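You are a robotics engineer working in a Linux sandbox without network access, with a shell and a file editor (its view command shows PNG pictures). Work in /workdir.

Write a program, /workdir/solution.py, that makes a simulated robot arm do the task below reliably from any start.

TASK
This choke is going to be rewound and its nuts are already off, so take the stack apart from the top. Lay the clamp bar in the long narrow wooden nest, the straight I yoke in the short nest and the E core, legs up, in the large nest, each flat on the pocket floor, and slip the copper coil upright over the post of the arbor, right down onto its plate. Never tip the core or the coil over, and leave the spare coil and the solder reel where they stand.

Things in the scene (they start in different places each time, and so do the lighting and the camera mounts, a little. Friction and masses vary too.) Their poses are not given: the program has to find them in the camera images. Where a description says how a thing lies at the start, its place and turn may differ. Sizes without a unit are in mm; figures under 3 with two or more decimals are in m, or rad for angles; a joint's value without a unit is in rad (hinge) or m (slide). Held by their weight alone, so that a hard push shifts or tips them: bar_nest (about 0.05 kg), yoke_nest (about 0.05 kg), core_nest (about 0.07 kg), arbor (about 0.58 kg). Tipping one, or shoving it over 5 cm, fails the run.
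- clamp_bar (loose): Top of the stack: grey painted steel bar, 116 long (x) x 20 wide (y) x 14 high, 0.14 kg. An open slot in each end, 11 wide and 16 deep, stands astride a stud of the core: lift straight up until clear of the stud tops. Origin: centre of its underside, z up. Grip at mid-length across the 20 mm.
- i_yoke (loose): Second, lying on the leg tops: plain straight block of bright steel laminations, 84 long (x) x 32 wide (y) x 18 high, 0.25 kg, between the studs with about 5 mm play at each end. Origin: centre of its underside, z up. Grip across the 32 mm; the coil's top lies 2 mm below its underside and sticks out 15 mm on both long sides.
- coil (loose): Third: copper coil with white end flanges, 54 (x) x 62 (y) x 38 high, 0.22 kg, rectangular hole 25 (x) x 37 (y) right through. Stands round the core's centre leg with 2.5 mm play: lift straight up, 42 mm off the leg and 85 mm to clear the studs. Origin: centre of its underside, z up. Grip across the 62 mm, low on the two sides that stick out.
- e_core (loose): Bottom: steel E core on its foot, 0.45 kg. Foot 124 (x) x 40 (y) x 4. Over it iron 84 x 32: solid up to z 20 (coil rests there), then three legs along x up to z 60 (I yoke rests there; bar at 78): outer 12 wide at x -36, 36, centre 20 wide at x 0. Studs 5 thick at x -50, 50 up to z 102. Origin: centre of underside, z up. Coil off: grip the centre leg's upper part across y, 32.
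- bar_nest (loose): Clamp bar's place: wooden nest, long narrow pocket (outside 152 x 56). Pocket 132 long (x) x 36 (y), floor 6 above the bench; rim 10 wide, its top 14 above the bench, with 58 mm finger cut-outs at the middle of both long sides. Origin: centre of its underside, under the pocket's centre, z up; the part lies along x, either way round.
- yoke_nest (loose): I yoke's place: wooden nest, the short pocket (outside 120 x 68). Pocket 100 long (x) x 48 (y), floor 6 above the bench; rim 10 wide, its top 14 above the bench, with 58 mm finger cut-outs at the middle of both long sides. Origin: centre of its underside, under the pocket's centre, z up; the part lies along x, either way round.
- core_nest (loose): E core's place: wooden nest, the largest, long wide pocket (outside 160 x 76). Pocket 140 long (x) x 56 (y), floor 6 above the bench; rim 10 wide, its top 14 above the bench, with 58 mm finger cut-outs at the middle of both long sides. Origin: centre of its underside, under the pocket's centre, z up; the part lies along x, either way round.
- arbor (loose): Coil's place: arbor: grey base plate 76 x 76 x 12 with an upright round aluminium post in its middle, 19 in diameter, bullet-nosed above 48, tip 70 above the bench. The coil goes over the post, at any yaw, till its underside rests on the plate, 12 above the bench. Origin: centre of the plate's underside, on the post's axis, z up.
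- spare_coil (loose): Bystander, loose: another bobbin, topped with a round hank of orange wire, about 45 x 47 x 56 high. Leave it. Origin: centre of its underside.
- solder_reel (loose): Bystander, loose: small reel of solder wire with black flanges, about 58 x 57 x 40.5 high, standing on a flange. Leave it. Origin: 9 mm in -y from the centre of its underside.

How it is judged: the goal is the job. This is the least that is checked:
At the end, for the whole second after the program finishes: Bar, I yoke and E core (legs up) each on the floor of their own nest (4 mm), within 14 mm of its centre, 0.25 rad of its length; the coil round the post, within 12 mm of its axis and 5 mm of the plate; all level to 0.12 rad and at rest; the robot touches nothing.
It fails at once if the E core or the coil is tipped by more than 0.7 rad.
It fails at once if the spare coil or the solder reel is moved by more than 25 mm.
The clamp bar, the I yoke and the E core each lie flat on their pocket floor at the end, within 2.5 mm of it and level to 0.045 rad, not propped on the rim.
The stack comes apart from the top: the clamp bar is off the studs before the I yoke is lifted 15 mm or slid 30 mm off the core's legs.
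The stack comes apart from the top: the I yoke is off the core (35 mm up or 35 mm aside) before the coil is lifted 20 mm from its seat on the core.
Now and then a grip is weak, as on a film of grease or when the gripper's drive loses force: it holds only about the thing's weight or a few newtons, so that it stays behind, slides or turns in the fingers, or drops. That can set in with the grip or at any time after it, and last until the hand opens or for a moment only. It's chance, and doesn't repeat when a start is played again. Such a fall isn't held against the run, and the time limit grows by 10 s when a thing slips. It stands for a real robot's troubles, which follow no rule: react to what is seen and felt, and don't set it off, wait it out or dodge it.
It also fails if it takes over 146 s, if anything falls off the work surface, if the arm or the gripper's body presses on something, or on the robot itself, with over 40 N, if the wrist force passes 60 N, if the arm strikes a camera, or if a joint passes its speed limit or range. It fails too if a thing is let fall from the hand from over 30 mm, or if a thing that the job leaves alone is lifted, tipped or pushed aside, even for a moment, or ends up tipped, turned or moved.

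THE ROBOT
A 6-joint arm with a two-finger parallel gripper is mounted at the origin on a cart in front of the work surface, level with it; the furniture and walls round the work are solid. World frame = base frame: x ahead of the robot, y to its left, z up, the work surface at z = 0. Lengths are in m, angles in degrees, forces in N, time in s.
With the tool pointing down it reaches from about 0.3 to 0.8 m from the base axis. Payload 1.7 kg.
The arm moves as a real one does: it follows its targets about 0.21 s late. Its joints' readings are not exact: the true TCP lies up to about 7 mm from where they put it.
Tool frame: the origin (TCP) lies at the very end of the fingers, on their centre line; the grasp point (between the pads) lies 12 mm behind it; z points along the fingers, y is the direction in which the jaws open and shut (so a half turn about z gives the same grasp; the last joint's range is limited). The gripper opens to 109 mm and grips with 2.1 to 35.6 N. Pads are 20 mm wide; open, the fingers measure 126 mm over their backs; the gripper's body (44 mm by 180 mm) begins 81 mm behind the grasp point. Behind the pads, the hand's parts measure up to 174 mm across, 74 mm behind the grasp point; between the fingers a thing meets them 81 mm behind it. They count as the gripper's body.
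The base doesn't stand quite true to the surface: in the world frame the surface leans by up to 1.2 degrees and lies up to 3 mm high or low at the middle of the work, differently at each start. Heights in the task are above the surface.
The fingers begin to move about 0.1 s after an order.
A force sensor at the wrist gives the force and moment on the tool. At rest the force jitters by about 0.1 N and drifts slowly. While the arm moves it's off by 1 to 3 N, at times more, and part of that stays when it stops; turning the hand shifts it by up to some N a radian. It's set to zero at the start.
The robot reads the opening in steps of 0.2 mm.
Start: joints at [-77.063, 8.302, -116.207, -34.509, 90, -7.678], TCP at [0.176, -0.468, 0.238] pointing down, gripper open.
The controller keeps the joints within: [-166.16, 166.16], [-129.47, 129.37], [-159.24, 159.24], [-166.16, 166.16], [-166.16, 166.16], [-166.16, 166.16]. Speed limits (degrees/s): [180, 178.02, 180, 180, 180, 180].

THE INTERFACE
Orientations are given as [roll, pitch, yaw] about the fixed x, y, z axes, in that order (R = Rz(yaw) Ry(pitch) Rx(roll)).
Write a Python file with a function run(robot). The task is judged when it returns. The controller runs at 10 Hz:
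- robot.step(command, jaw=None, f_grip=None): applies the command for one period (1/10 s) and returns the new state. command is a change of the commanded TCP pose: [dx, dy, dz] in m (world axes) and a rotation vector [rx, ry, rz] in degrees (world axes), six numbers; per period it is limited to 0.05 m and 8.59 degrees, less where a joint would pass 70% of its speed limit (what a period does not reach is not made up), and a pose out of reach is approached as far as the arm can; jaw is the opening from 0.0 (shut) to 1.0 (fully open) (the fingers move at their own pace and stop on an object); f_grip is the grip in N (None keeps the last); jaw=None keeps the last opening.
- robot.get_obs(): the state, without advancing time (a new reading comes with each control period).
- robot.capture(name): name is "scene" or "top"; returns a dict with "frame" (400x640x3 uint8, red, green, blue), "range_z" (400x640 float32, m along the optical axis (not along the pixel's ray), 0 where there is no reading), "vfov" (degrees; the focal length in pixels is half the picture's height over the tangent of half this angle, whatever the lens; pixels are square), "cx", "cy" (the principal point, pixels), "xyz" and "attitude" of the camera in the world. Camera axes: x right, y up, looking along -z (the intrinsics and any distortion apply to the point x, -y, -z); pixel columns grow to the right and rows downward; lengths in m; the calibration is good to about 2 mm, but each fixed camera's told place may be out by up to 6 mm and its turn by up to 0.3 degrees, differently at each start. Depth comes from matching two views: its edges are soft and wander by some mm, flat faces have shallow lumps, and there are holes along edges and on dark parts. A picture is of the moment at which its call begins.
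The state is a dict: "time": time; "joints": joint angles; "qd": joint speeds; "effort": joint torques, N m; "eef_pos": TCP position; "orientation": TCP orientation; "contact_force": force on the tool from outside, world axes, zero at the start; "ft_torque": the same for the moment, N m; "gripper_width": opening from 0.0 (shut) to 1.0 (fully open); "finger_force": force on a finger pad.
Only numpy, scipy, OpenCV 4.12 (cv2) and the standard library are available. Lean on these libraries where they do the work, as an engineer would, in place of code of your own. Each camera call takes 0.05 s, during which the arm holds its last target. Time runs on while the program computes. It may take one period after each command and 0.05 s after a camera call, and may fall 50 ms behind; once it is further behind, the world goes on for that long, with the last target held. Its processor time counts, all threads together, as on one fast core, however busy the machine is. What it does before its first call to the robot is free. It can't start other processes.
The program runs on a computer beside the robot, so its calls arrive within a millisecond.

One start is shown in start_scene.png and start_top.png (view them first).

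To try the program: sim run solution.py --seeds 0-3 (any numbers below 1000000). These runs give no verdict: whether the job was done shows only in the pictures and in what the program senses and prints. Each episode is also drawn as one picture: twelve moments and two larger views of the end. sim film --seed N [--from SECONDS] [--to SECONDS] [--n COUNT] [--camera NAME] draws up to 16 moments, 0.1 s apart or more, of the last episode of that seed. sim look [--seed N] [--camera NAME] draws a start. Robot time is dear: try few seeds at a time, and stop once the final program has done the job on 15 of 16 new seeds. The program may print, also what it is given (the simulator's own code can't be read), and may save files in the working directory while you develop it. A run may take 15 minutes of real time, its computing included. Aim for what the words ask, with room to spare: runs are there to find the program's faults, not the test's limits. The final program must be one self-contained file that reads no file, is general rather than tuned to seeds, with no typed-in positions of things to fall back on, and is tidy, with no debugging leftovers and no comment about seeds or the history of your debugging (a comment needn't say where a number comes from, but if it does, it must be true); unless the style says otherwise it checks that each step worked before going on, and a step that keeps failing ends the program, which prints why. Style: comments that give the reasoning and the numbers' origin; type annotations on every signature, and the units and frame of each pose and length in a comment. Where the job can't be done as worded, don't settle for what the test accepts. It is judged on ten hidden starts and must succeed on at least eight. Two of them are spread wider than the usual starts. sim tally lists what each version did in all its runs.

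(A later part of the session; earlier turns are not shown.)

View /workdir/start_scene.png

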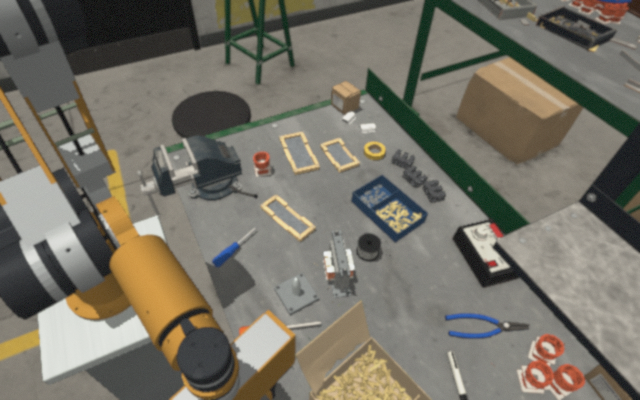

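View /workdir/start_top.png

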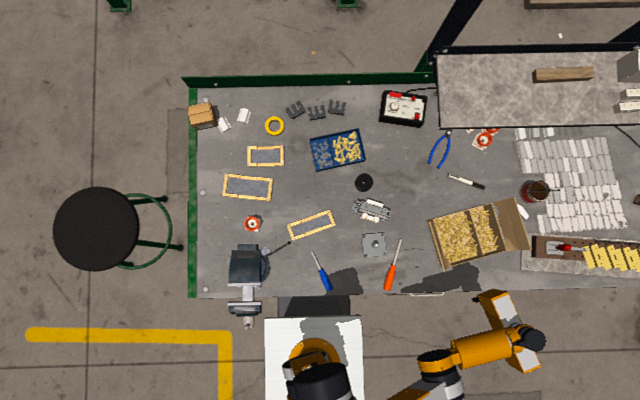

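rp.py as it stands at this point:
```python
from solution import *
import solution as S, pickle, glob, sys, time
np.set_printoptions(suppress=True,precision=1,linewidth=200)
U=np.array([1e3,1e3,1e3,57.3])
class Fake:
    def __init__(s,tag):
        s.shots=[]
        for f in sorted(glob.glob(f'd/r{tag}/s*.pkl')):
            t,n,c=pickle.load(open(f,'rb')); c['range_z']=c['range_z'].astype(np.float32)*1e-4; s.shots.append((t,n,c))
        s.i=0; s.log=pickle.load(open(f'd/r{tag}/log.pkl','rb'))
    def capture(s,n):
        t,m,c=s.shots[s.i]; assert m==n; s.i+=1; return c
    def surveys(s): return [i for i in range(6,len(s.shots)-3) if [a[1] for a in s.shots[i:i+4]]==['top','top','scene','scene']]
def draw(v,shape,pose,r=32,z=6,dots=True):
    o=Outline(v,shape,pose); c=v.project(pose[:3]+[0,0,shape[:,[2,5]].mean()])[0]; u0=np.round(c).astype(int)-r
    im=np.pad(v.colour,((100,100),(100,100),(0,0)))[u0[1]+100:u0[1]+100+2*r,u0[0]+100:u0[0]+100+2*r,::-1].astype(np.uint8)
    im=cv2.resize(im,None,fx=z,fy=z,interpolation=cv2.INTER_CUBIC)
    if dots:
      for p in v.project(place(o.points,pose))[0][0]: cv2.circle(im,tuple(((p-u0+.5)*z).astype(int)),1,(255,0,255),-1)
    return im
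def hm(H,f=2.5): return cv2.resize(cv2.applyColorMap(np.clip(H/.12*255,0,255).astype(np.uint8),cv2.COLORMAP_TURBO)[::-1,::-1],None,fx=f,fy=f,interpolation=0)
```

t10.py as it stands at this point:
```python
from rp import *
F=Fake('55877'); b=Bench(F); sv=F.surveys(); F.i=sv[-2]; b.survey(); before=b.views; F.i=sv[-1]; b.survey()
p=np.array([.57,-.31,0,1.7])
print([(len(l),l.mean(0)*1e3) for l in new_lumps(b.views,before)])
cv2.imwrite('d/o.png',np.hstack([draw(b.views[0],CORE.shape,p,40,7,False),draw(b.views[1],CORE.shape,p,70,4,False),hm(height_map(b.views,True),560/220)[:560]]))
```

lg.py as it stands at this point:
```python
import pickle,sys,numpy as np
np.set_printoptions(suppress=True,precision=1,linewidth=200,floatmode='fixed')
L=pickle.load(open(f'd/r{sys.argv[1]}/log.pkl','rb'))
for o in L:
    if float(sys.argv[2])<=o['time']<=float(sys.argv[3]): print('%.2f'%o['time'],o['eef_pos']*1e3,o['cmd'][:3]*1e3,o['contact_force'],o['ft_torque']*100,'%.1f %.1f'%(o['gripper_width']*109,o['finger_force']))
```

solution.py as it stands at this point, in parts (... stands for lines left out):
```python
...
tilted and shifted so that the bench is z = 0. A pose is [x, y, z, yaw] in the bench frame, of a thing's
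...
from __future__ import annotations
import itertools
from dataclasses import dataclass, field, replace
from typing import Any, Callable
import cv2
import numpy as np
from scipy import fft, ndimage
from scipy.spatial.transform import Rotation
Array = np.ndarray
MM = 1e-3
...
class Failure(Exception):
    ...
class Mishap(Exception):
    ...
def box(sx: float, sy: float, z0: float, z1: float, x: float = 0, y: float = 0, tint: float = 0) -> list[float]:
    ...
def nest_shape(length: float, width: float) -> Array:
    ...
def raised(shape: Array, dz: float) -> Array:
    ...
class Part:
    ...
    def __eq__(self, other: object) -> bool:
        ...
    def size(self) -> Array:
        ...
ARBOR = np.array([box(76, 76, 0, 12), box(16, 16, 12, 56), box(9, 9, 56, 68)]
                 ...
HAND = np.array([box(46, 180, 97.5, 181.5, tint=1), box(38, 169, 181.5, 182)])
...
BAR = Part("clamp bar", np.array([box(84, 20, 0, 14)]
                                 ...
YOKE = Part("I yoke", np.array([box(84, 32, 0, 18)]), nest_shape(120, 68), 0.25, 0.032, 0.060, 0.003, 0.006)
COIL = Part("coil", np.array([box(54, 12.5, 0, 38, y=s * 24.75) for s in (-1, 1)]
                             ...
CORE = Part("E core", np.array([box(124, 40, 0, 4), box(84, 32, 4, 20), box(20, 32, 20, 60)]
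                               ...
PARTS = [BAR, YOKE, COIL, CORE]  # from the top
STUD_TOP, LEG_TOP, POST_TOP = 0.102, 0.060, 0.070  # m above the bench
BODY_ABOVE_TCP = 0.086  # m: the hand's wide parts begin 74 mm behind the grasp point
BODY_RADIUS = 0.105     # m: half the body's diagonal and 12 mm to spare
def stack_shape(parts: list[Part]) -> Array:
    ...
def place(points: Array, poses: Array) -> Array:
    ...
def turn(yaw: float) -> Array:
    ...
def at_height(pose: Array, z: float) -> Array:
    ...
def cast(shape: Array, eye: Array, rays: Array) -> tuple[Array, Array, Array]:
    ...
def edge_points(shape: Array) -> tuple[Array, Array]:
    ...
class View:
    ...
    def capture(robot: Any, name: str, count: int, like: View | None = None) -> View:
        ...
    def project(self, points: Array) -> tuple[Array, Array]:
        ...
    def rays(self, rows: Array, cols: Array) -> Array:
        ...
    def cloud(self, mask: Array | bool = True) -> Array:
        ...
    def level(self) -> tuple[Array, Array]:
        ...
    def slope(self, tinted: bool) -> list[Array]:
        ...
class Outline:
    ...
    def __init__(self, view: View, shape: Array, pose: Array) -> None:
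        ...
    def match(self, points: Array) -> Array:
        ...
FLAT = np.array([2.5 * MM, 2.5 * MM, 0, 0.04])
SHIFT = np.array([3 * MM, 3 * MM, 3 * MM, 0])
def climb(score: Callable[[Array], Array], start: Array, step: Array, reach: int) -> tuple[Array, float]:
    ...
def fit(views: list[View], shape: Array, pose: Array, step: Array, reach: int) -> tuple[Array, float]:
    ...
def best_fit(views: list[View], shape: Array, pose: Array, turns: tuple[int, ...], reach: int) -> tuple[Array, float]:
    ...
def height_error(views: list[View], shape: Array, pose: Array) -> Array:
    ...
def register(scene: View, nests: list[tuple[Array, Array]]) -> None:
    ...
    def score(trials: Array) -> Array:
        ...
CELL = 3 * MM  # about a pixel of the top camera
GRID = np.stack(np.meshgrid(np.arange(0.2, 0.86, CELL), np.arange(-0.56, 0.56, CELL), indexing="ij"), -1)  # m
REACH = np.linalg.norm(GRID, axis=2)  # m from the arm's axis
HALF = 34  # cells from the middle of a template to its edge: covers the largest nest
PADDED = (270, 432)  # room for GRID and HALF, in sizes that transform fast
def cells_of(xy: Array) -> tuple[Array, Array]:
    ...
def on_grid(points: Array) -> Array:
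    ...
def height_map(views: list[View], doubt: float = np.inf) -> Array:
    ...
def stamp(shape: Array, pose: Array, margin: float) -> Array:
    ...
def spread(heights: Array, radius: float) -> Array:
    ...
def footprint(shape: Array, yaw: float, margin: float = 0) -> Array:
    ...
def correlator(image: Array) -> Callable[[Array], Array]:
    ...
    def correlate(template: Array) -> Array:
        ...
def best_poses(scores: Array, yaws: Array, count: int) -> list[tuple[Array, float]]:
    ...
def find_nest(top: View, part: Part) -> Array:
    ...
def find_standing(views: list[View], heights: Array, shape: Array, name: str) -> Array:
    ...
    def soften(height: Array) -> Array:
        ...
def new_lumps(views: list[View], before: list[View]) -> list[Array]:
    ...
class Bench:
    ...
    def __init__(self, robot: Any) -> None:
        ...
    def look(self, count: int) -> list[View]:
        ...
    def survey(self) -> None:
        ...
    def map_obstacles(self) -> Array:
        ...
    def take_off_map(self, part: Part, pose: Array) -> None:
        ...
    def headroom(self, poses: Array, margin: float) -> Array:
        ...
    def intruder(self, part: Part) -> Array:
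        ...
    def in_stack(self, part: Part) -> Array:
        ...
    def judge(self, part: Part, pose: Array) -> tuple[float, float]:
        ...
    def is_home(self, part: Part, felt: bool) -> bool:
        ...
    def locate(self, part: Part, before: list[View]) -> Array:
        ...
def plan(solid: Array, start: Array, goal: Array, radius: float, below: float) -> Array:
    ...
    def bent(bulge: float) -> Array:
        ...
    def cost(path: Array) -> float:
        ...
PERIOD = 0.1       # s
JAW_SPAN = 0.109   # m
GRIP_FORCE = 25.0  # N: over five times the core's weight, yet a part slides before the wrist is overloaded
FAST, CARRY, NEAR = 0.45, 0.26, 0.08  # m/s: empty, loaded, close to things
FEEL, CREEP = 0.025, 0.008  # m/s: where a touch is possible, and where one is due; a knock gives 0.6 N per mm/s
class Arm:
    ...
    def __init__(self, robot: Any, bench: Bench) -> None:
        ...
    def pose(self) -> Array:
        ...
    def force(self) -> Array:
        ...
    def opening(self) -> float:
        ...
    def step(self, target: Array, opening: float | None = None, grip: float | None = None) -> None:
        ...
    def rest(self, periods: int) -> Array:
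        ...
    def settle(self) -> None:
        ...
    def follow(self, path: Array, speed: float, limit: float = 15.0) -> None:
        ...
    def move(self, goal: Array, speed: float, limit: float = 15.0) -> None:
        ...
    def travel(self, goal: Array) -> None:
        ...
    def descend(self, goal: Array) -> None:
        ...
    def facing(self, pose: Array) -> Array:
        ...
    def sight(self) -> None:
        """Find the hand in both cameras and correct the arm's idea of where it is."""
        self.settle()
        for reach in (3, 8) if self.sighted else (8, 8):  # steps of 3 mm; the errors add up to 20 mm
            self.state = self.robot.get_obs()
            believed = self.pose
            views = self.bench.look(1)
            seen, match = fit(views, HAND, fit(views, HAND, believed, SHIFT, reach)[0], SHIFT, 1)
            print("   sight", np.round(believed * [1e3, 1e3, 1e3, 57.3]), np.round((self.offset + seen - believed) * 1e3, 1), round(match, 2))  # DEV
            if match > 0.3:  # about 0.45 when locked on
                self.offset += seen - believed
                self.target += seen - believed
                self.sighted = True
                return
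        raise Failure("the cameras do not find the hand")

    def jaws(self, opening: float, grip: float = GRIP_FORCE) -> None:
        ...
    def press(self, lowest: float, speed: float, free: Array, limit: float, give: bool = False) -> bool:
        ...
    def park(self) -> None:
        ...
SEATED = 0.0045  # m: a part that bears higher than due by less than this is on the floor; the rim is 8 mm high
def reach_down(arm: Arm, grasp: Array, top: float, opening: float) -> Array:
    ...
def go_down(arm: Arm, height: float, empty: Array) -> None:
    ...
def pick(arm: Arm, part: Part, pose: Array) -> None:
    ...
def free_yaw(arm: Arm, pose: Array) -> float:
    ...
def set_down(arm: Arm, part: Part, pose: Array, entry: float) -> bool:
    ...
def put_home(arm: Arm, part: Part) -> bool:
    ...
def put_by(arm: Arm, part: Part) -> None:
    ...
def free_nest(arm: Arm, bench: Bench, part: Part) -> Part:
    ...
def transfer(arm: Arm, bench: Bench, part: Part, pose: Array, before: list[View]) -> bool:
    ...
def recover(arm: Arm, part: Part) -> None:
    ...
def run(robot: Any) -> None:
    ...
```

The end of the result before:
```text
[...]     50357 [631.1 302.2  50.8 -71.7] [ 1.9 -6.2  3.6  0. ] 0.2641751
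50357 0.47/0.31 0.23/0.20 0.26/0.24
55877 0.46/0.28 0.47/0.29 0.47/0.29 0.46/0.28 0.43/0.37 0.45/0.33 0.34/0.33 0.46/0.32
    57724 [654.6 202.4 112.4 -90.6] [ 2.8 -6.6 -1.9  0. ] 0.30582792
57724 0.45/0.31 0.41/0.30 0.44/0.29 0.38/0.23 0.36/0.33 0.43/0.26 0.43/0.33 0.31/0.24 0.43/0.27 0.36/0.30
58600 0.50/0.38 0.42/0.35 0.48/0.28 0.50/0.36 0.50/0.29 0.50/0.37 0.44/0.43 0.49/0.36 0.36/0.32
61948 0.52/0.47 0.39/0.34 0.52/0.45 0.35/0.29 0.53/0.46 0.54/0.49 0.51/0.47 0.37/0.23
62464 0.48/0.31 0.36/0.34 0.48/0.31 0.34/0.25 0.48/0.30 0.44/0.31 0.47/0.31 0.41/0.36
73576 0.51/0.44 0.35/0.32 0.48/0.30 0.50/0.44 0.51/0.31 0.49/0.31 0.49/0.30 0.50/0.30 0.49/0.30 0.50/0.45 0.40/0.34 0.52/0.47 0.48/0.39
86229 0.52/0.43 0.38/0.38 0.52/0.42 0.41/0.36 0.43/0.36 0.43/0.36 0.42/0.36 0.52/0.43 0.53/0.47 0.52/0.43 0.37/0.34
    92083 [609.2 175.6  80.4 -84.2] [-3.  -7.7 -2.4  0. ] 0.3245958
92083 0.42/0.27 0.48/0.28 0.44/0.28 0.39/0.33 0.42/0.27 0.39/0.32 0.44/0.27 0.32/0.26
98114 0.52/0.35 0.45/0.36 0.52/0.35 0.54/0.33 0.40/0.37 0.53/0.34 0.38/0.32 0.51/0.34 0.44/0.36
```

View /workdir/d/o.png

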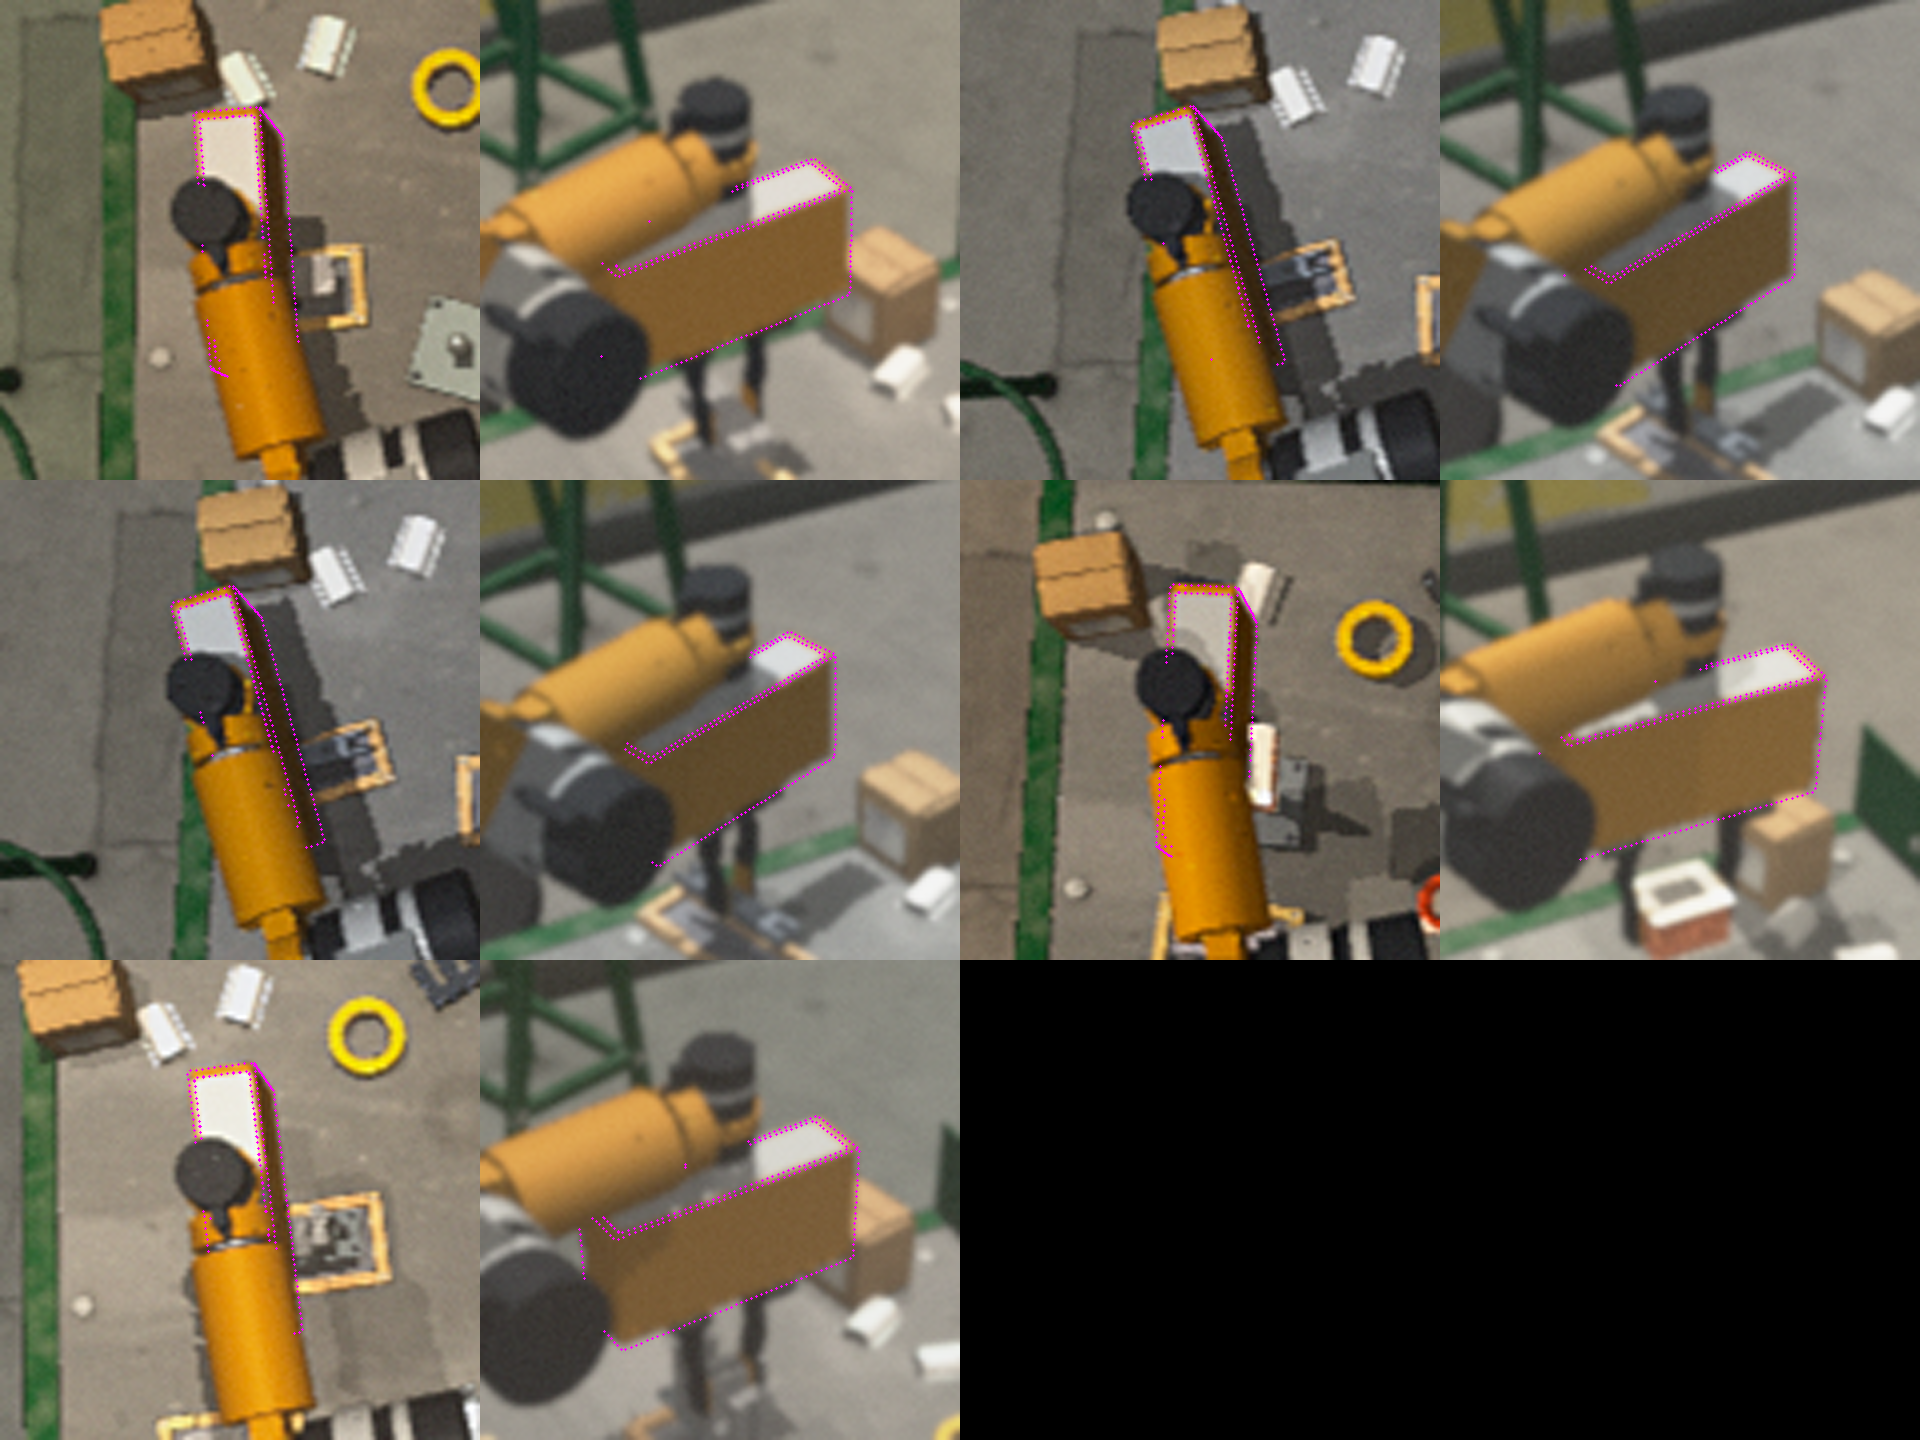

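```bash
cd /workdir; python3 - <<'E'
exec(open('ed.py').read())
rep("if match > 0.3:  # about 0.45 when locked on","if match > 0.15:  # 0.5 in full view, half that where the forearm hides much of it")
save()
E
(cat solution.py inj2.txt; echo "ERR=[.014]"; cat wrap.txt) > dev2.py; sim run dev2.py --seeds 49 | grep -vE "weight|  stack" &
sleep 3; sed -i 's/^SALT=0/SALT=5/; s/k=s.rng.choice(4,2,replace=False)/k=[3,s.rng.integers(3)]/' inj.txt; cat solution.py inj.txt wrap.txt > dev.py; sim run dev.py --seeds 25,32,57 | grep -vE "sight|weight|  stack"; wait
```

```text
seed 49: ran (87.29 s, 2.69 s of it while the program computed)
  peaks (forces smoothed over 0.04 s; joint_speed as a share of its limit): {'wrist_N': 8.42, 'joint_speed': 0.43}
  printed:
    clamp bar [ 646.7 -305.6   78.   101.2] 1.9
    INJECT turn
       sight [ 646. -302.  138.  -79.] [-0.9 -2.4 -0.4  0. ] 0.47
       grip 19.7 25.0 [ 0.  -0.3  0.2] [ 0.1 -0.4  3.6]
       sight [628. 306.  47. -72.] [ 1.9 -6.2  3.   0. ] 0.25
       down [ 1.5  0.1  3.3 -0. ] [-2.4 -0.9  8.8]
       home [ 1.4 -3.8  6.   0.1] 0.33 0.86 -3.8
       play [4.  7.7]
    23.7 s: the clamp bar is in its place
    I yoke [ 647.  -305.3   60.   101.4] 23.7
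       sight [ 647. -305.  138.  -78.] [-0.7 -2.3 -0.4  0. ] 0.48
       grip 31.9 25.0 [-0.2  0.2  0.4] [ 0.2 -0.4  3.6]
       sight [520.  30.  47. -85.] [ 1.1 -3.   3.   0. ] 0.35
       down [ 1.3 -0.4  2.4  0.1] [-2.9  0.1 10.5]
       home [-0.6  1.4  6.  -0.4] 0.41 0.96 -0.7
       play [6.4 7.2]
    43.3 s: the I yoke is in its place
    coil [ 647.  -305.8   20.   101.4] 43.3
       sight [ 647. -305.  138.  -78.] [-0.9 -2.2 -0.4  0. ] 0.46
       grip 62.0 25.0 [-0.1  0.4  0.5] [ 0.  -0.3  7.4]
    INJECT arbor error 0.014
       sight [ 532. -343.  110.  -34.] [-1.1 -1.7  1.3  0. ] 0.53
       down [-2.4  3.5 -0.2  1.3] [-0.5  0.9  4.8]
       home [ -2.5 -11.1  12.  142.7] 0.54 0.61 -4.3
    65.3 s: the coil is in its place
    E core [ 645.9 -305.6    0.   101.3] 65.3
       sight [ 646. -305.  138.  -79.] [-0.9 -2.2 -0.4  0. ] 0.47
       grip 31.9 25.0 [-0.6  0.2  1.4] [ 0.3 -0.3 32.6]
       sight [615.  91.  79. -85.] [ 1.3 -3.9  2.3  0. ] 0.3
       down [ 1.  -0.1  2.   0.4] [-3.3  0.  12.9]
       home [-1.2 -0.3  6.   0.3] 0.33 0.62 -1.9
       play [7.7 6.4]
    85.5 s: the E core is in its place
    All four parts are in their places.
    tag 50357
seed 49 drawn, picture: /workdir/pics/film_46_49.png
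1 run
seed 25: ran (147.45 s, 5.15 s of it while the program computed)
  peaks (forces smoothed over 0.04 s; joint_speed as a share of its limit): {'wrist_N': 15.99, 'joint_speed': 0.44}
  printed:
    PLAN {'E core': 4.626434212212434, 'coil': 3.741537564298228}
    clamp bar [ 565.8 -358.9   78.    99.6] 1.5
       grip 19.7 25.0 [ 0.   0.1 -0. ] [ 0.1 -0.   3.1]
       down [ 1.  -0.9  0.4 -0.3] [-2.   1.9 10.3]
       home [-2.2 -0.8  6.   0.3] 0.41 0.97 1.0
       play [7.6 5.4]
    18.4 s: the clamp bar is in its place
    I yoke [ 564.6 -359.7   60.    99.9] 18.4
       grip 31.9 25.0 [0.2 0.1 0.6] [ 0.2 -0.   3.1]
       down [ 1.2 -0.4  1.2 -0.3] [-3.3  0.9 12.9]
       home [-1.7 -2.7  6.   0.3] 0.4 0.97 -0.4
       play [5.8 5.4]
    36.7 s: the I yoke is in its place
    coil [ 564.6 -359.    20.    99.7] 36.7
       grip 62.0 24.9 [0.2 0.2 0.5] [0.1 0.1 7. ]
    INJECT coil 48.0 [ 622. -258.  137.]
    48.5 s: the coil slipped out of the fingers
       home [ -9.1 -10.6  12.  100.6] 0.27 0.05 -31.1
       guess [ 564.6 -359.    20.    99.7] [ 564.9 -364.    20.   102.7] 0.26 0.05 -32.6
       guess [ 564.6 -359.    60.    99.7] [ 556.6 -353.6   60.   102.4] 0.25 0.0 -67.5
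       guess [ 589.1 -237.4    0.  -142.2] [ 590.5 -237.9    0.   -73.1] 0.55 0.72 -4.6
       guess [359.7 216.5  74.3 105.2] [372.5 208.2  74.3 155.7] 0.19 0.29 -6.6
    coil [ 590.5 -237.9    0.   -73.1] 52.8
       grip 62.0 25.0 [-0.2 -0.2 -0.1] [0.1 0.  7. ]
       down [0.6 0.1 2.  0. ] [-1.5 -1.3 11.6]
       home [-1.6 -2.5 12.  15.8] 0.53 0.68 -3.2
    77.4 s: the coil is in its place
    E core [ 562.6 -359.7    0.   100.2] 77.4
       grip 31.9 24.9 [0.1 0.5 0.1] [ 0.  -0.1 32.1]
    INJECT E core 89.5 [690. 117.  77.]
    90.0 s: the E core slipped out of the fingers
       home [-2.8  3.1  6.  -0.1] 0.15 0.1 -42.7
       guess [ 562.6 -359.7    0.   100.2] [ 567.7 -364.5    0.   109.2] 0.06 0.19 -24.3
       guess [682.  152.9   0.   86.7] [686.4 157.9   0.   85.3] 0.25 0.45 4.1
    E core [686.4 157.9   0.   85.3] 94.8
       grip 42.3 22.1 [ 0.3 -0.4  2.6] [ 0.3 -0.2 32.3]
    102.8 s: the fingers stopped at 42 mm, which is not the E core
       home [-1.7  9.5  6.   0.4] 0.15 0.11 -42.5
       guess [686.4 157.9   0.   85.3] [675.3 156.8   0.   84. ] 0.26 0.48 0.6
       guess [684.  154.7   0.   79.9] [690.2 156.9   0.   84.7] 0.26 0.43 4.4
       guess [504.4 351.8   0.   95. ] [490.9 347.9   0.   87.7] 0.25 0.23 -10.3
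    E core [675.3 156.8   0.   84. ] 107.4
       grip 9.0 20.4 [ 1.5 -1.   6. ] [ 1.9  0.4 64.9]
    115.6 s: the fingers stopped at 9 mm, which is not the E core
       home [-1.9  3.9  6.   0.3] 0.16 0.12 -43.8
       guess [675.3 156.8   0.   84. ] [672.6 159.4   0.   83.3] 0.25 0.46 4.5
       guess [665.3 153.5   0.   79.4] [657.2 158.7   0.   80.5] 0.24 0.5 -0.5
       guess [571.2 191.    0.   78.8] [570.8 200.1   0.   67.3] 0.14 0.11 -40.1
    E core [657.2 158.7   0.   80.5] 120.2
       grip 15.1 19.4 [ 1.7 -0.4  4.4] [ 0.2  0.3 62.5]
    128.4 s: the fingers stopped at 15 mm, which is not the E core
       home [0.5 0.9 6.  3. ] 0.14 0.11 -44.4
       guess [657.2 158.7   0.   80.5] [656.6 159.3   0.   72.3] 0.23 0.48 1.5
       guess [649.2 157.    0.   76.7] [639.7 162.1   0.   78.4] 0.23 0.45 -3.2
       guess [581.5 235.3   0.   66.2] [569.  224.4   0.   67.6] 0.16 0.16 -40.9
    E core [656.6 159.3   0.   72.3] 133.0
       grip 45.2 22.6 [-2.8 -0.4  7.3] [ 0.6  0.4 32.7]
    140.8 s: the fingers stopped at 45 mm, which is not the E core
       home [1.2 1.1 6.  4.9] 0.14 0.12 -44.5
       guess [656.6 159.3   0.   72.3] [659.4 159.3   0.   62.4] 0.28 0.52 0.6
       guess [651.  156.9   0.   73.8] [661.2 158.    0.   67.5] 0.27 0.46 0.7
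       guess [566.6 197.4   0.   77.5] [560.6 207.8   0.   66.4] 0.14 0.11 -41.0
       guess [ 608.8  307.6    0.  -157.7] [ 610.7  318.     0.  -154.9] 0.13 0.17 -30.6
    Stopped: the E core is not in its place after five tries
    tag 55877
seed 32: ran (89.44 s, 3.84 s of it while the program computed)
  peaks (forces smoothed over 0.04 s; joint_speed as a share of its limit): {'wrist_N': 14.7, 'joint_speed': 0.47}
  printed:
    PLAN {'E core': 3.13947787780676, 'clamp bar': 1.6573829748079283}
    clamp bar [ 552.9 -168.7   78.   115.4] 2.6
       grip 19.7 25.0 [-0.2 -0.2  0.2] [ 0.  -0.2  3.1]
    INJECT clamp bar 10.5 [ 552. -177.  136.]
    11.0 s: the clamp bar slipped out of the fingers
       home [-1.7  1.4  6.   3.2] 0.13 0.06 -13.9
       guess [ 552.9 -168.7   78.   115.4] [ 552.  -171.1   78.   115.3] 0.39 0.87 -2.3
       guess [ 552.9 -168.7  102.   115.4] [ 543.5 -182.   102.   110.6] 0.28 0.0 -27.4
       guess [ 555.7 -192.    72.6  127.3] [ 545.9 -200.3   72.6  118. ] 0.28 0.02 -25.5
    clamp bar [ 552.  -171.1   78.   115.3] 14.0
       grip 19.7 25.0 [ 1.3 -0.  -1.2] [0.2 0.  3.2]
       down [ 1.6  0.1  1.8 -0. ] [-3.  -0.1 10.7]
       home [-0.9 -0.5  6.   1.4] 0.34 0.98 -2.3
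       play [7.4 5.6]
    31.8 s: the clamp bar is in its place
    I yoke [ 553.1 -168.7   60.   115.7] 31.8
       grip 31.9 24.9 [-0.2 -0.4  0.3] [ 0.  -0.3  3.1]
       down [ 1.  -0.8 -0.1 -0.1] [-1.9  1.4  8.5]
       home [ 0.  -1.9  6.   2.3] 0.4 0.96 -0.7
       play [5.5 6.3]
    49.5 s: the I yoke is in its place
    coil [ 552.6 -168.4   20.   115.1] 49.5
       grip 62.0 24.9 [-0.1  0.4  0.1] [-0.6  0.2  6.7]
       down [1.1 2.4 9.8 0. ] [-1.4 -1.5 15.6]
       home [  1.2  -0.6  12.  115. ] 0.53 0.68 -3.3
    73.2 s: the coil is in its place
    E core [ 552.6 -168.3    0.   115.1] 73.2
       grip 31.9 24.9 [-0.3  0.8  0.4] [-0.1  0.3 31.9]
    INJECT E core 83.3 [ 430. -107.   87.]
    84.0 s: the E core slipped out of the fingers
       home [-10.2  -2.3   6.    0.7] 0.21 0.16 -40.9
       guess [ 552.6 -168.3    0.   115.1] [ 559.3 -176.2    0.   125.5] 0.05 0.18 -23.0
       guess [ 370.  -102.5    0.    86.3] [ 377.3 -107.8    0.    86.7] 0.24 0.2 -10.3
    Stopped: the E core is not to be seen upright anywhere
    tag 34517
seed 57: ran (97.57 s, 4.37 s of it while the program computed)
  peaks (forces smoothed over 0.04 s; joint_speed as a share of its limit): {'wrist_N': 27.86, 'joint_speed': 0.43}
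  printed:
    PLAN {'E core': 4.41293439795092, 'coil': 4.680124934991483}
    clamp bar [ 552.6 -366.1   78.   168.4] 2.4
       grip 19.9 25.0 [-0.3 -0.1 -0.4] [ 0.2 -0.4  3.5]
       down [ 1.5 -0.  -1.   0.4] [-1.3 -0.3  8.2]
       home [-0.5 -2.5  6.   1. ] 0.31 0.97 -1.9
       play [5.4 6.2]
    23.0 s: the clamp bar is in its place
    I yoke [ 552.6 -365.3   60.   167.7] 23.0
       grip 31.9 24.9 [-0.4  0.1  0.2] [ 0.2 -0.3  3.5]
       down [ 1.  -1.1 -1.7  0. ] [-1.6  0.3  9.5]
       home [ 0.9 -1.7  6.   0. ] 0.42 0.9 -2.0
       play [6.3 7. ]
    42.3 s: the I yoke is in its place
    coil [ 554.2 -365.    20.   168.3] 42.3
       grip 62.0 25.0 [ 0.1 -0.5  0.2] [ 0.1 -0.3  7.4]
    INJECT coil 54.5 [537. -17. 110.]
    55.1 s: the coil slipped out of the fingers
       home [-6.4 -6.9 12.  89.7] 0.21 0.07 -29.9
       guess [ 554.2 -365.    20.   168.3] [ 556.2 -370.5   20.   167.1] 0.24 0.04 -38.3
       guess [ 554.2 -365.    60.   168.3] [ 553.7 -363.3   60.   169.6] 0.22 0.0 -74.6
       guess [545.2 -83.5   0.   86.1] [545.6 -81.2   0.  190.6] 0.49 0.8 -2.9
    coil [545.6 -81.2   0.  190.6] 59.0
       grip 62.0 24.9 [ 0.5 -0.1 -0.7] [ 0.5 -0.5 27.9]
       down [ 3.1 -0.6 20.6  0.1] [-1.   0.6 21.5]
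       home [ 2.5 -2.  12.   0.6] 0.52 0.69 -3.4
    77.6 s: the coil is in its place
    E core [ 553.5 -364.7    0.   167.9] 77.6
       grip 31.9 25.0 [-0.3  0.5 -0.9] [-0.3  0.  31.9]
    INJECT E core 89.5 [670.  39.  96.]
    90.1 s: the E core slipped out of the fingers
       home [-2.7  2.2  6.   0.7] 0.1 0.12 -41.3
       guess [ 553.5 -364.7    0.   167.9] [ 547.4 -373.6    0.   168.9] 0.06 0.14 -34.8
       guess [630.8  75.6   0.  103.4] [617.4  74.3   0.   97.2] 0.27 0.31 -12.1
    Stopped: the E core is not to be seen upright anywhere
    tag 42588
seed 25 drawn, picture: /workdir/pics/film_49_25.png
seed 32 drawn, picture: /workdir/pics/film_49_32.png
seed 57 drawn, picture: /workdir/pics/film_49_57.png
3 run
```

```bash
cd /workdir; cat > t10.py <<'E'
from rp import *
J=[]
for tag,k,p in (('55877',4,[.68,.157,0,0]),('34517',-1,[.37,-.1,0,0]),('42588',-1,[.63,.075,0,0])):
    F=Fake(tag); b=Bench(F); sv=F.surveys(); F.i=sv[k]; b.survey(); p=np.array(p)
    J.append(np.hstack([draw(b.views[0],CORE.shape,p,40,6,False),draw(b.views[1],CORE.shape,p,60,4,False)]))
cv2.imwrite('d/o.png',np.vstack(J))
E
python3 t10.py; python3 lg.py 34517 66 70
```

View /workdir/d/o.png

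```text
66.08 [487.8 359.4  54.1] [ 0.0  0.0 -2.5] [ 0.2  0.3 -1.7] [10.3  4.6  2.1] 62.0 25.0
66.18 [487.9 359.5  51.6] [ 0.0  0.0 -2.5] [-0.2  0.3 -1.5] [12.4  6.4  0.2] 62.0 25.0
66.28 [487.9 359.5  49.1] [ 0.0  0.0 -2.5] [ 0.0  0.5 -1.4] [14.0  5.9  0.5] 62.0 25.0
66.38 [487.8 359.5  46.6] [ 0.0  0.0 -2.5] [-0.2  0.5 -1.8] [16.1  8.0 -0.4] 62.0 25.0
66.48 [487.8 359.5  44.0] [ 0.0  0.0 -2.5] [ 0.2  0.6 -1.7] [19.8  9.4  1.5] 62.0 25.0
66.58 [487.7 359.4  41.5] [ 0.0  0.0 -2.5] [-0.4  1.0 -1.7] [24.4 10.9  1.0] 62.0 25.0
66.68 [487.6 359.4  38.9] [-0.2  0.4 -2.0] [-0.4  1.3 -1.3] [30.0 13.0 -0.0] 62.0 25.0
66.78 [487.5 359.3  36.4] [-0.2  0.5 -0.0] [-0.2  1.5 -1.5] [25.6 11.9  0.6] 62.0 25.0
66.88 [487.1 359.2  34.6] [-0.1  0.5  0.0] [-0.1  0.6 -1.4] [ 6.5  3.4 -0.5] 62.0 25.0
66.98 [486.8 359.5  34.0] [0.0 0.0 0.0] [ 0.0  0.1 -1.6] [1.2 1.1 0.4] 62.0 25.0
67.08 [486.7 359.8  33.9] [ 0.0  0.0 -0.8] [ 0.2 -0.1 -1.2] [ 0.3 -0.5  0.5] 62.0 25.0
67.18 [486.7 360.0  33.8] [ 0.0  0.0 -0.8] [-0.7 -0.7  0.6] [-2.2  7.4  0.7] 62.0 25.0
67.28 [487.3 360.5  33.7] [ 0.0  0.0 -0.8] [-0.4 -0.8  1.6] [1.4 8.7 2.1] 62.0 25.0
67.38 [488.0 360.9  33.6] [ 0.0  0.0 -0.8] [-0.9 -1.1  4.3] [-0.1 15.5  1.8] 62.0 25.0
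67.48 [488.5 361.2  33.6] [-0.0 -0.0  2.3] [-1.2 -1.4  7.2] [-0.5 21.5  2.9] 62.0 25.0
67.58 [488.6 361.3  33.6] [-0.4 -0.3 -0.8] [-1.3 -1.3  6.4] [ 1.0 18.8  2.7] 62.0 25.0
67.68 [488.6 361.2  33.6] [-0.4 -0.3 -0.8] [-1.2 -1.3  6.4] [ 1.4 18.4  2.5] 62.0 25.0
67.78 [488.6 361.3  33.6] [-0.4 -0.3 -0.8] [-1.1 -1.1  5.0] [ 3.4 18.4  3.5] 62.0 25.0
67.88 [488.7 361.3  33.7] [-0.4 -0.2 -0.8] [-0.5 -0.6  1.5] [ 3.1 10.0  1.7] 62.0 25.0
67.98 [488.8 361.3  33.5] [ 0.0  0.0 -0.8] [-0.7 -1.8  6.8] [-7.6  9.3  1.4] 62.0 25.0
68.08 [488.9 361.4  33.4] [-0.2 -0.5 -0.8] [-1.6 -2.3  9.8] [-13.2  29.4   2.9] 62.0 25.0
68.18 [489.1 361.5  33.3] [-0.5 -0.6 -0.8] [-2.5 -2.4 13.0] [-15.5  55.5   4.5] 62.0 25.0
68.28 [489.2 361.6  33.3] [-0.0 -0.0  5.3] [-1.4 -1.8 13.8] [-2.1 42.9  2.1] 62.0 25.0
68.38 [489.1 361.6  33.3] [0.0 0.0 0.0] [ 2.2  0.6 12.6] [ 44.1 -31.1  -4.2] 62.0 25.0
68.48 [486.5 360.0  31.0] [0.0 0.0 0.0] [-0.3 -0.2 -0.1] [-0.1  1.8  1.1] 71.8 0.0
68.58 [485.1 359.2  30.5] [0.0 0.0 0.0] [ 0.1 -0.1 -0.5] [1.2 2.8 0.4] 77.3 0.0
68.68 [485.1 359.2  31.9] [0.0 0.0 0.0] [-0.2 -0.5 -0.2] [0.6 0.9 0.7] 77.9 0.0
68.78 [485.2 359.3  32.8] [0.0 0.0 0.0] [-0.2 -0.2  0.1] [ 0.3  0.8 -0.1] 77.9 0.0
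68.88 [485.0 359.2  33.1] [-0.0 -0.0  4.7] [ 0.0  0.1 -0.1] [ 1.1  1.6 -0.2] 77.9 0.0
68.98 [484.6 358.9  34.5] [-0.1 -0.0 12.3] [ 0.5 -0.2 -0.5] [ 0.3  0.1 -0.6] 77.9 0.0
69.08 [484.2 358.7  40.4] [-0.1 -0.0 17.3] [ 0.1 -0.1 -0.8] [0.5 1.3 0.1] 77.9 0.0
69.18 [484.3 358.7  52.5] [-0.2 -0.1 19.9] [0.8 0.1 0.0] [1.6 0.4 0.3] 77.9 0.0
69.28 [483.7 358.4  68.4] [-0.2 -0.1 19.9] [ 0.1  0.6 -0.0] [ 2.2 -0.6  0.4] 77.9 0.0
69.38 [482.4 357.7  85.8] [-0.1 -0.0 17.3] [-0.0 -0.5 -0.8] [0.9 0.9 0.6] 77.9 0.0
69.48 [482.7 357.8 104.6] [-0.1 -0.0 12.3] [ 0.8  0.1 -0.7] [ 0.6 -0.7 -0.1] 77.9 0.0
69.58 [482.9 357.9 121.1] [-0.0 -0.0  4.7] [-0.3 -0.2 -0.8] [1.3 0.9 0.6] 77.9 0.0
69.68 [483.0 358.0 132.6] [0.0 0.0 0.0] [-0.6  0.2  0.3] [0.5 2.4 0.8] 77.9 0.0
69.78 [483.3 358.2 138.2] [ 0.0 -2.7 -0.0] [-0.6 -0.3  0.3] [ 1.0 -0.1 -0.4] 77.9 0.0
69.88 [483.6 356.9 139.4] [ 0.1 -7.8 -0.0] [-0.3 -0.1 -0.2] [ 1.8  2.5 -0.5] 77.9 0.0
69.98 [485.4 353.8 141.3] [  0.1 -12.6  -0.0] [0.3 0.4 0.2] [ 5.7 -1.7  0.9] 77.9 0.0
```

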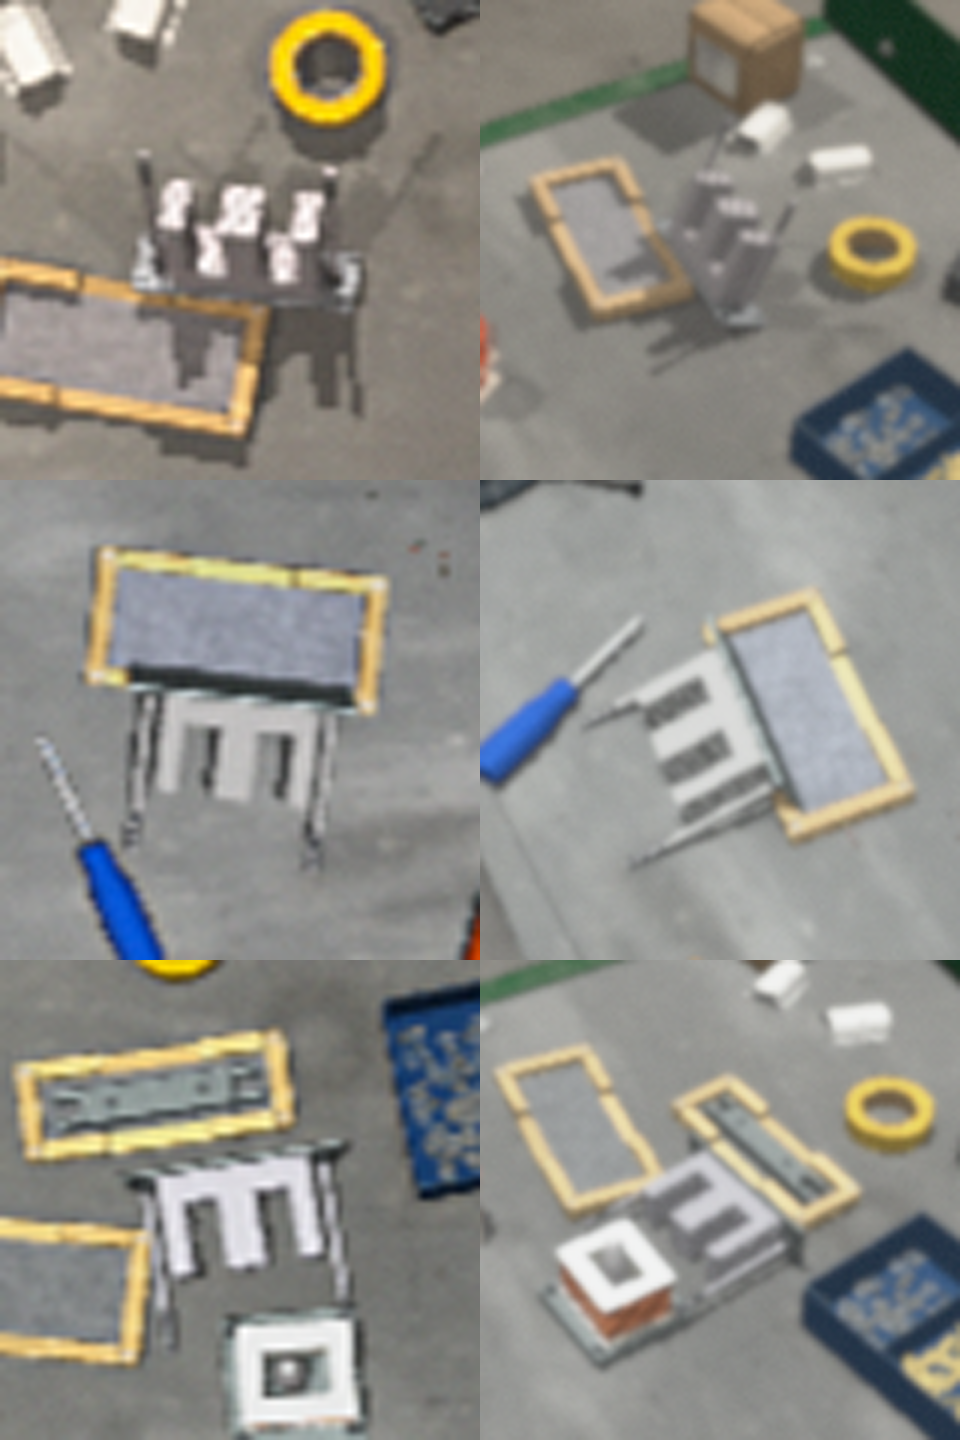

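```bash
cd /workdir; python3 lg.py 34517 57.5 66.1 | awk 'NR%2==0'; cat > t10.py <<'E'
from rp import *
F=Fake('34517'); b=Bench(F); sv=F.surveys(); h=b.holders['coil']; J=[]
for i in (sv[2],sv[3]):
    F.i=i; b.survey(); J.append(np.hstack([draw(b.views[0],ARBOR,h,24,10,False),draw(b.views[1],ARBOR,h,30,8,False)]))
cv2.imwrite('d/o.png',np.vstack(J))
E
python3 t10.py
```

View /workdir/d/o.png

```text
57.68 [ 552.2 -175.9   74.1] [-0.1 -0.0 11.3] [ 0.5  0.1 -2.0] [2.0 0.5 0.7] 62.0 25.0
57.88 [ 552.4 -176.0   96.3] [-0.1 -0.0  9.4] [-0.1 -0.1 -1.7] [ 1.6  0.4 -0.7] 62.0 25.0
58.08 [ 552.4 -176.0  115.7] [-0.0 -0.0  5.0] [-0.1 -0.5 -1.6] [1.8 1.5 0.0] 62.0 25.0
58.28 [ 552.3 -175.9  127.0] [0.0 0.0 0.0] [-0.2 -0.6 -1.8] [ 1.9 -0.3 -0.4] 62.0 25.0
58.48 [ 551.6 -175.6  130.1] [-0.1 -0.0  6.5] [ 0.3  0.0 -2.1] [1.3 1.1 0.7] 62.0 25.0
58.68 [ 551.8 -175.7  139.7] [-0.0 -0.0  3.0] [-0.3 -0.2 -2.4] [ 1.5  0.5 -0.1] 62.0 25.0
58.88 [ 552.3 -175.9  148.4] [0.7 1.2 0.0] [-0.1 -0.0 -1.9] [ 1.2 -0.6 -0.2] 62.0 25.0
59.08 [ 552.5 -175.7  149.2] [3.4 5.5 0.0] [-0.1 -0.4 -2.2] [-2.9  2.6  0.0] 62.0 25.0
59.28 [ 558.8 -166.7  152.1] [5.4 9.5 0.1] [ 0.4 -0.9 -1.7] [-0.5  2.2  0.1] 62.0 25.0
59.48 [ 568.6 -148.5  150.9] [ 6.8 13.1  0.1] [-0.3 -0.5 -2.5] [-0.6  2.1 -0.3] 62.0 25.0
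59.68 [ 581.5 -123.9  149.5] [ 6.9 15.3 -6.3] [-0.3 -0.3 -1.0] [0.7 1.6 0.1] 62.0 25.0
59.88 [593.5 -94.3 138.8] [  6.0  16.0 -11.8] [ 0.3  0.1 -1.9] [ 0.3  2.1 -0.5] 62.0 25.0
60.08 [606.4 -63.2 118.0] [  5.2  18.1 -13.0] [-0.0  0.4 -1.6] [ 0.4 -0.3  0.2] 62.0 25.0
60.28 [616.9 -28.0  93.1] [ 4.1 23.2 -4.7] [ 0.2 -0.4 -2.3] [-0.8 -0.9  0.7] 62.0 25.0
60.48 [624.6  14.6  76.3] [ 1.0 23.2 -9.6] [ 0.4 -0.7 -2.6] [ 0.3 -0.5 -0.5] 62.0 25.0
60.68 [628.4  61.9  65.5] [-2.7 25.4  0.0] [ 0.0 -0.7 -1.3] [ 0.6 -1.6  0.2] 62.0 25.0
60.88 [624.9 111.7  61.2] [-6.3 24.4 -0.6] [ 0.5  0.4 -1.7] [ 0.8 -1.5 -0.8] 62.0 25.0
61.08 [615.1 160.9  60.8] [-9.3 22.4 -1.0] [ 0.2 -0.8 -1.5] [ 2.6  0.0 -0.1] 62.0 25.0
61.28 [600.6 207.3  60.7] [-10.3  18.4   8.1] [-0.3 -1.6 -1.2] [ 4.1 -1.6 -0.8] 62.0 25.0
61.48 [580.5 246.2  66.4] [-9.6 14.1 11.9] [ 0.2 -0.3 -2.4] [4.7 0.9 0.6] 62.0 25.0
61.68 [561.1 276.4  90.2] [-9.6 12.4  8.9] [-0.3 -0.0 -1.4] [ 2.8  2.3 -0.8] 62.0 25.0
61.88 [541.6 302.1 110.7] [-9.6 11.2  0.3] [ 1.5 -1.1 -0.7] [0.9 0.4 0.0] 62.0 25.0
62.08 [521.4 324.7 115.2] [-7.4  8.0 -0.0] [ 0.5 -0.3 -2.2] [ 3.1  1.3 -0.2] 62.0 25.0
62.28 [504.3 341.3 114.5] [-4.5  4.6 -0.0] [-0.1  0.1 -2.3] [ 3.4  1.8 -0.0] 62.0 25.0
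62.48 [494.3 352.2 115.2] [-1.0  1.0 -0.0] [ 0.1 -0.5 -1.8] [5.5 2.9 0.1] 62.0 25.0
62.68 [490.7 356.5 115.8] [0.0 0.0 0.0] [ 0.1 -0.2 -1.7] [ 2.4  0.9 -0.2] 62.0 25.0
62.98 [489.7 357.5 116.1] [-1.3  0.7 -0.0] [-0.0 -0.3 -1.8] [ 1.4 -0.6  0.9] 62.0 25.0
63.18 [488.1 358.8 116.1] [ 0.0  0.0 -4.6] [ 0.0 -0.2 -2.1] [ 0.9  1.2 -0.5] 62.0 25.0
63.38 [488.4 359.4 112.8] [0.0 0.0 0.0] [-0.3 -0.2 -2.1] [ 0.5 -0.0 -0.0] 62.0 25.0
63.58 [487.5 358.9 107.3] [0.0 0.0 0.0] [ 0.2 -0.2 -1.9] [ 1.7  0.7 -0.0] 62.0 25.0
63.78 [487.6 358.9 107.0] [0.0 0.0 0.0] [ 0.1 -0.2 -1.9] [1.4 2.4 0.6] 62.0 25.0
63.98 [487.9 359.1 106.2] [ 0.0  0.0 -2.5] [ 0.5 -0.2 -1.4] [ 2.5  1.2 -0.1] 62.0 25.0
64.18 [487.5 358.9 101.3] [ 0.0  0.0 -2.5] [-0.0 -0.2 -1.4] [ 1.3  1.4 -0.5] 62.0 25.0
64.38 [487.6 358.9  96.4] [ 0.0  0.0 -2.5] [-0.1 -0.4 -1.8] [ 2.3  1.1 -0.2] 62.0 25.0
64.58 [487.6 358.9  91.5] [ 0.0  0.0 -2.5] [ 0.0 -0.3 -1.8] [0.8 2.1 0.1] 62.0 25.0
64.78 [487.7 359.0  86.6] [ 0.0  0.0 -2.5] [ 0.0  0.1 -1.6] [ 1.2  1.1 -1.1] 62.0 25.0
64.98 [487.7 359.0  81.6] [ 0.0  0.0 -2.5] [-0.2 -0.3 -1.7] [1.1 1.6 0.1] 62.0 25.0
65.18 [487.8 359.0  76.6] [ 0.0  0.0 -2.5] [ 0.0 -0.6 -1.2] [ 0.6 -0.2 -0.2] 62.0 25.0
65.38 [487.8 359.0  71.6] [ 0.0  0.0 -2.5] [ 0.3  0.0 -1.7] [1.0 2.4 0.2] 62.0 25.0
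65.58 [487.7 359.3  66.6] [-0.0  0.3 -2.5] [-0.1  0.1 -1.9] [ 8.9  4.1 -0.3] 62.0 25.0
65.78 [487.7 359.4  61.6] [ 0.0  0.0 -2.5] [ 0.0  0.1 -1.4] [5.3 2.4 1.2] 62.0 25.0
65.98 [487.8 359.4  56.6] [ 0.0  0.0 -2.5] [-0.3 -0.4 -1.6] [8.5 4.3 0.7] 62.0 25.0
```

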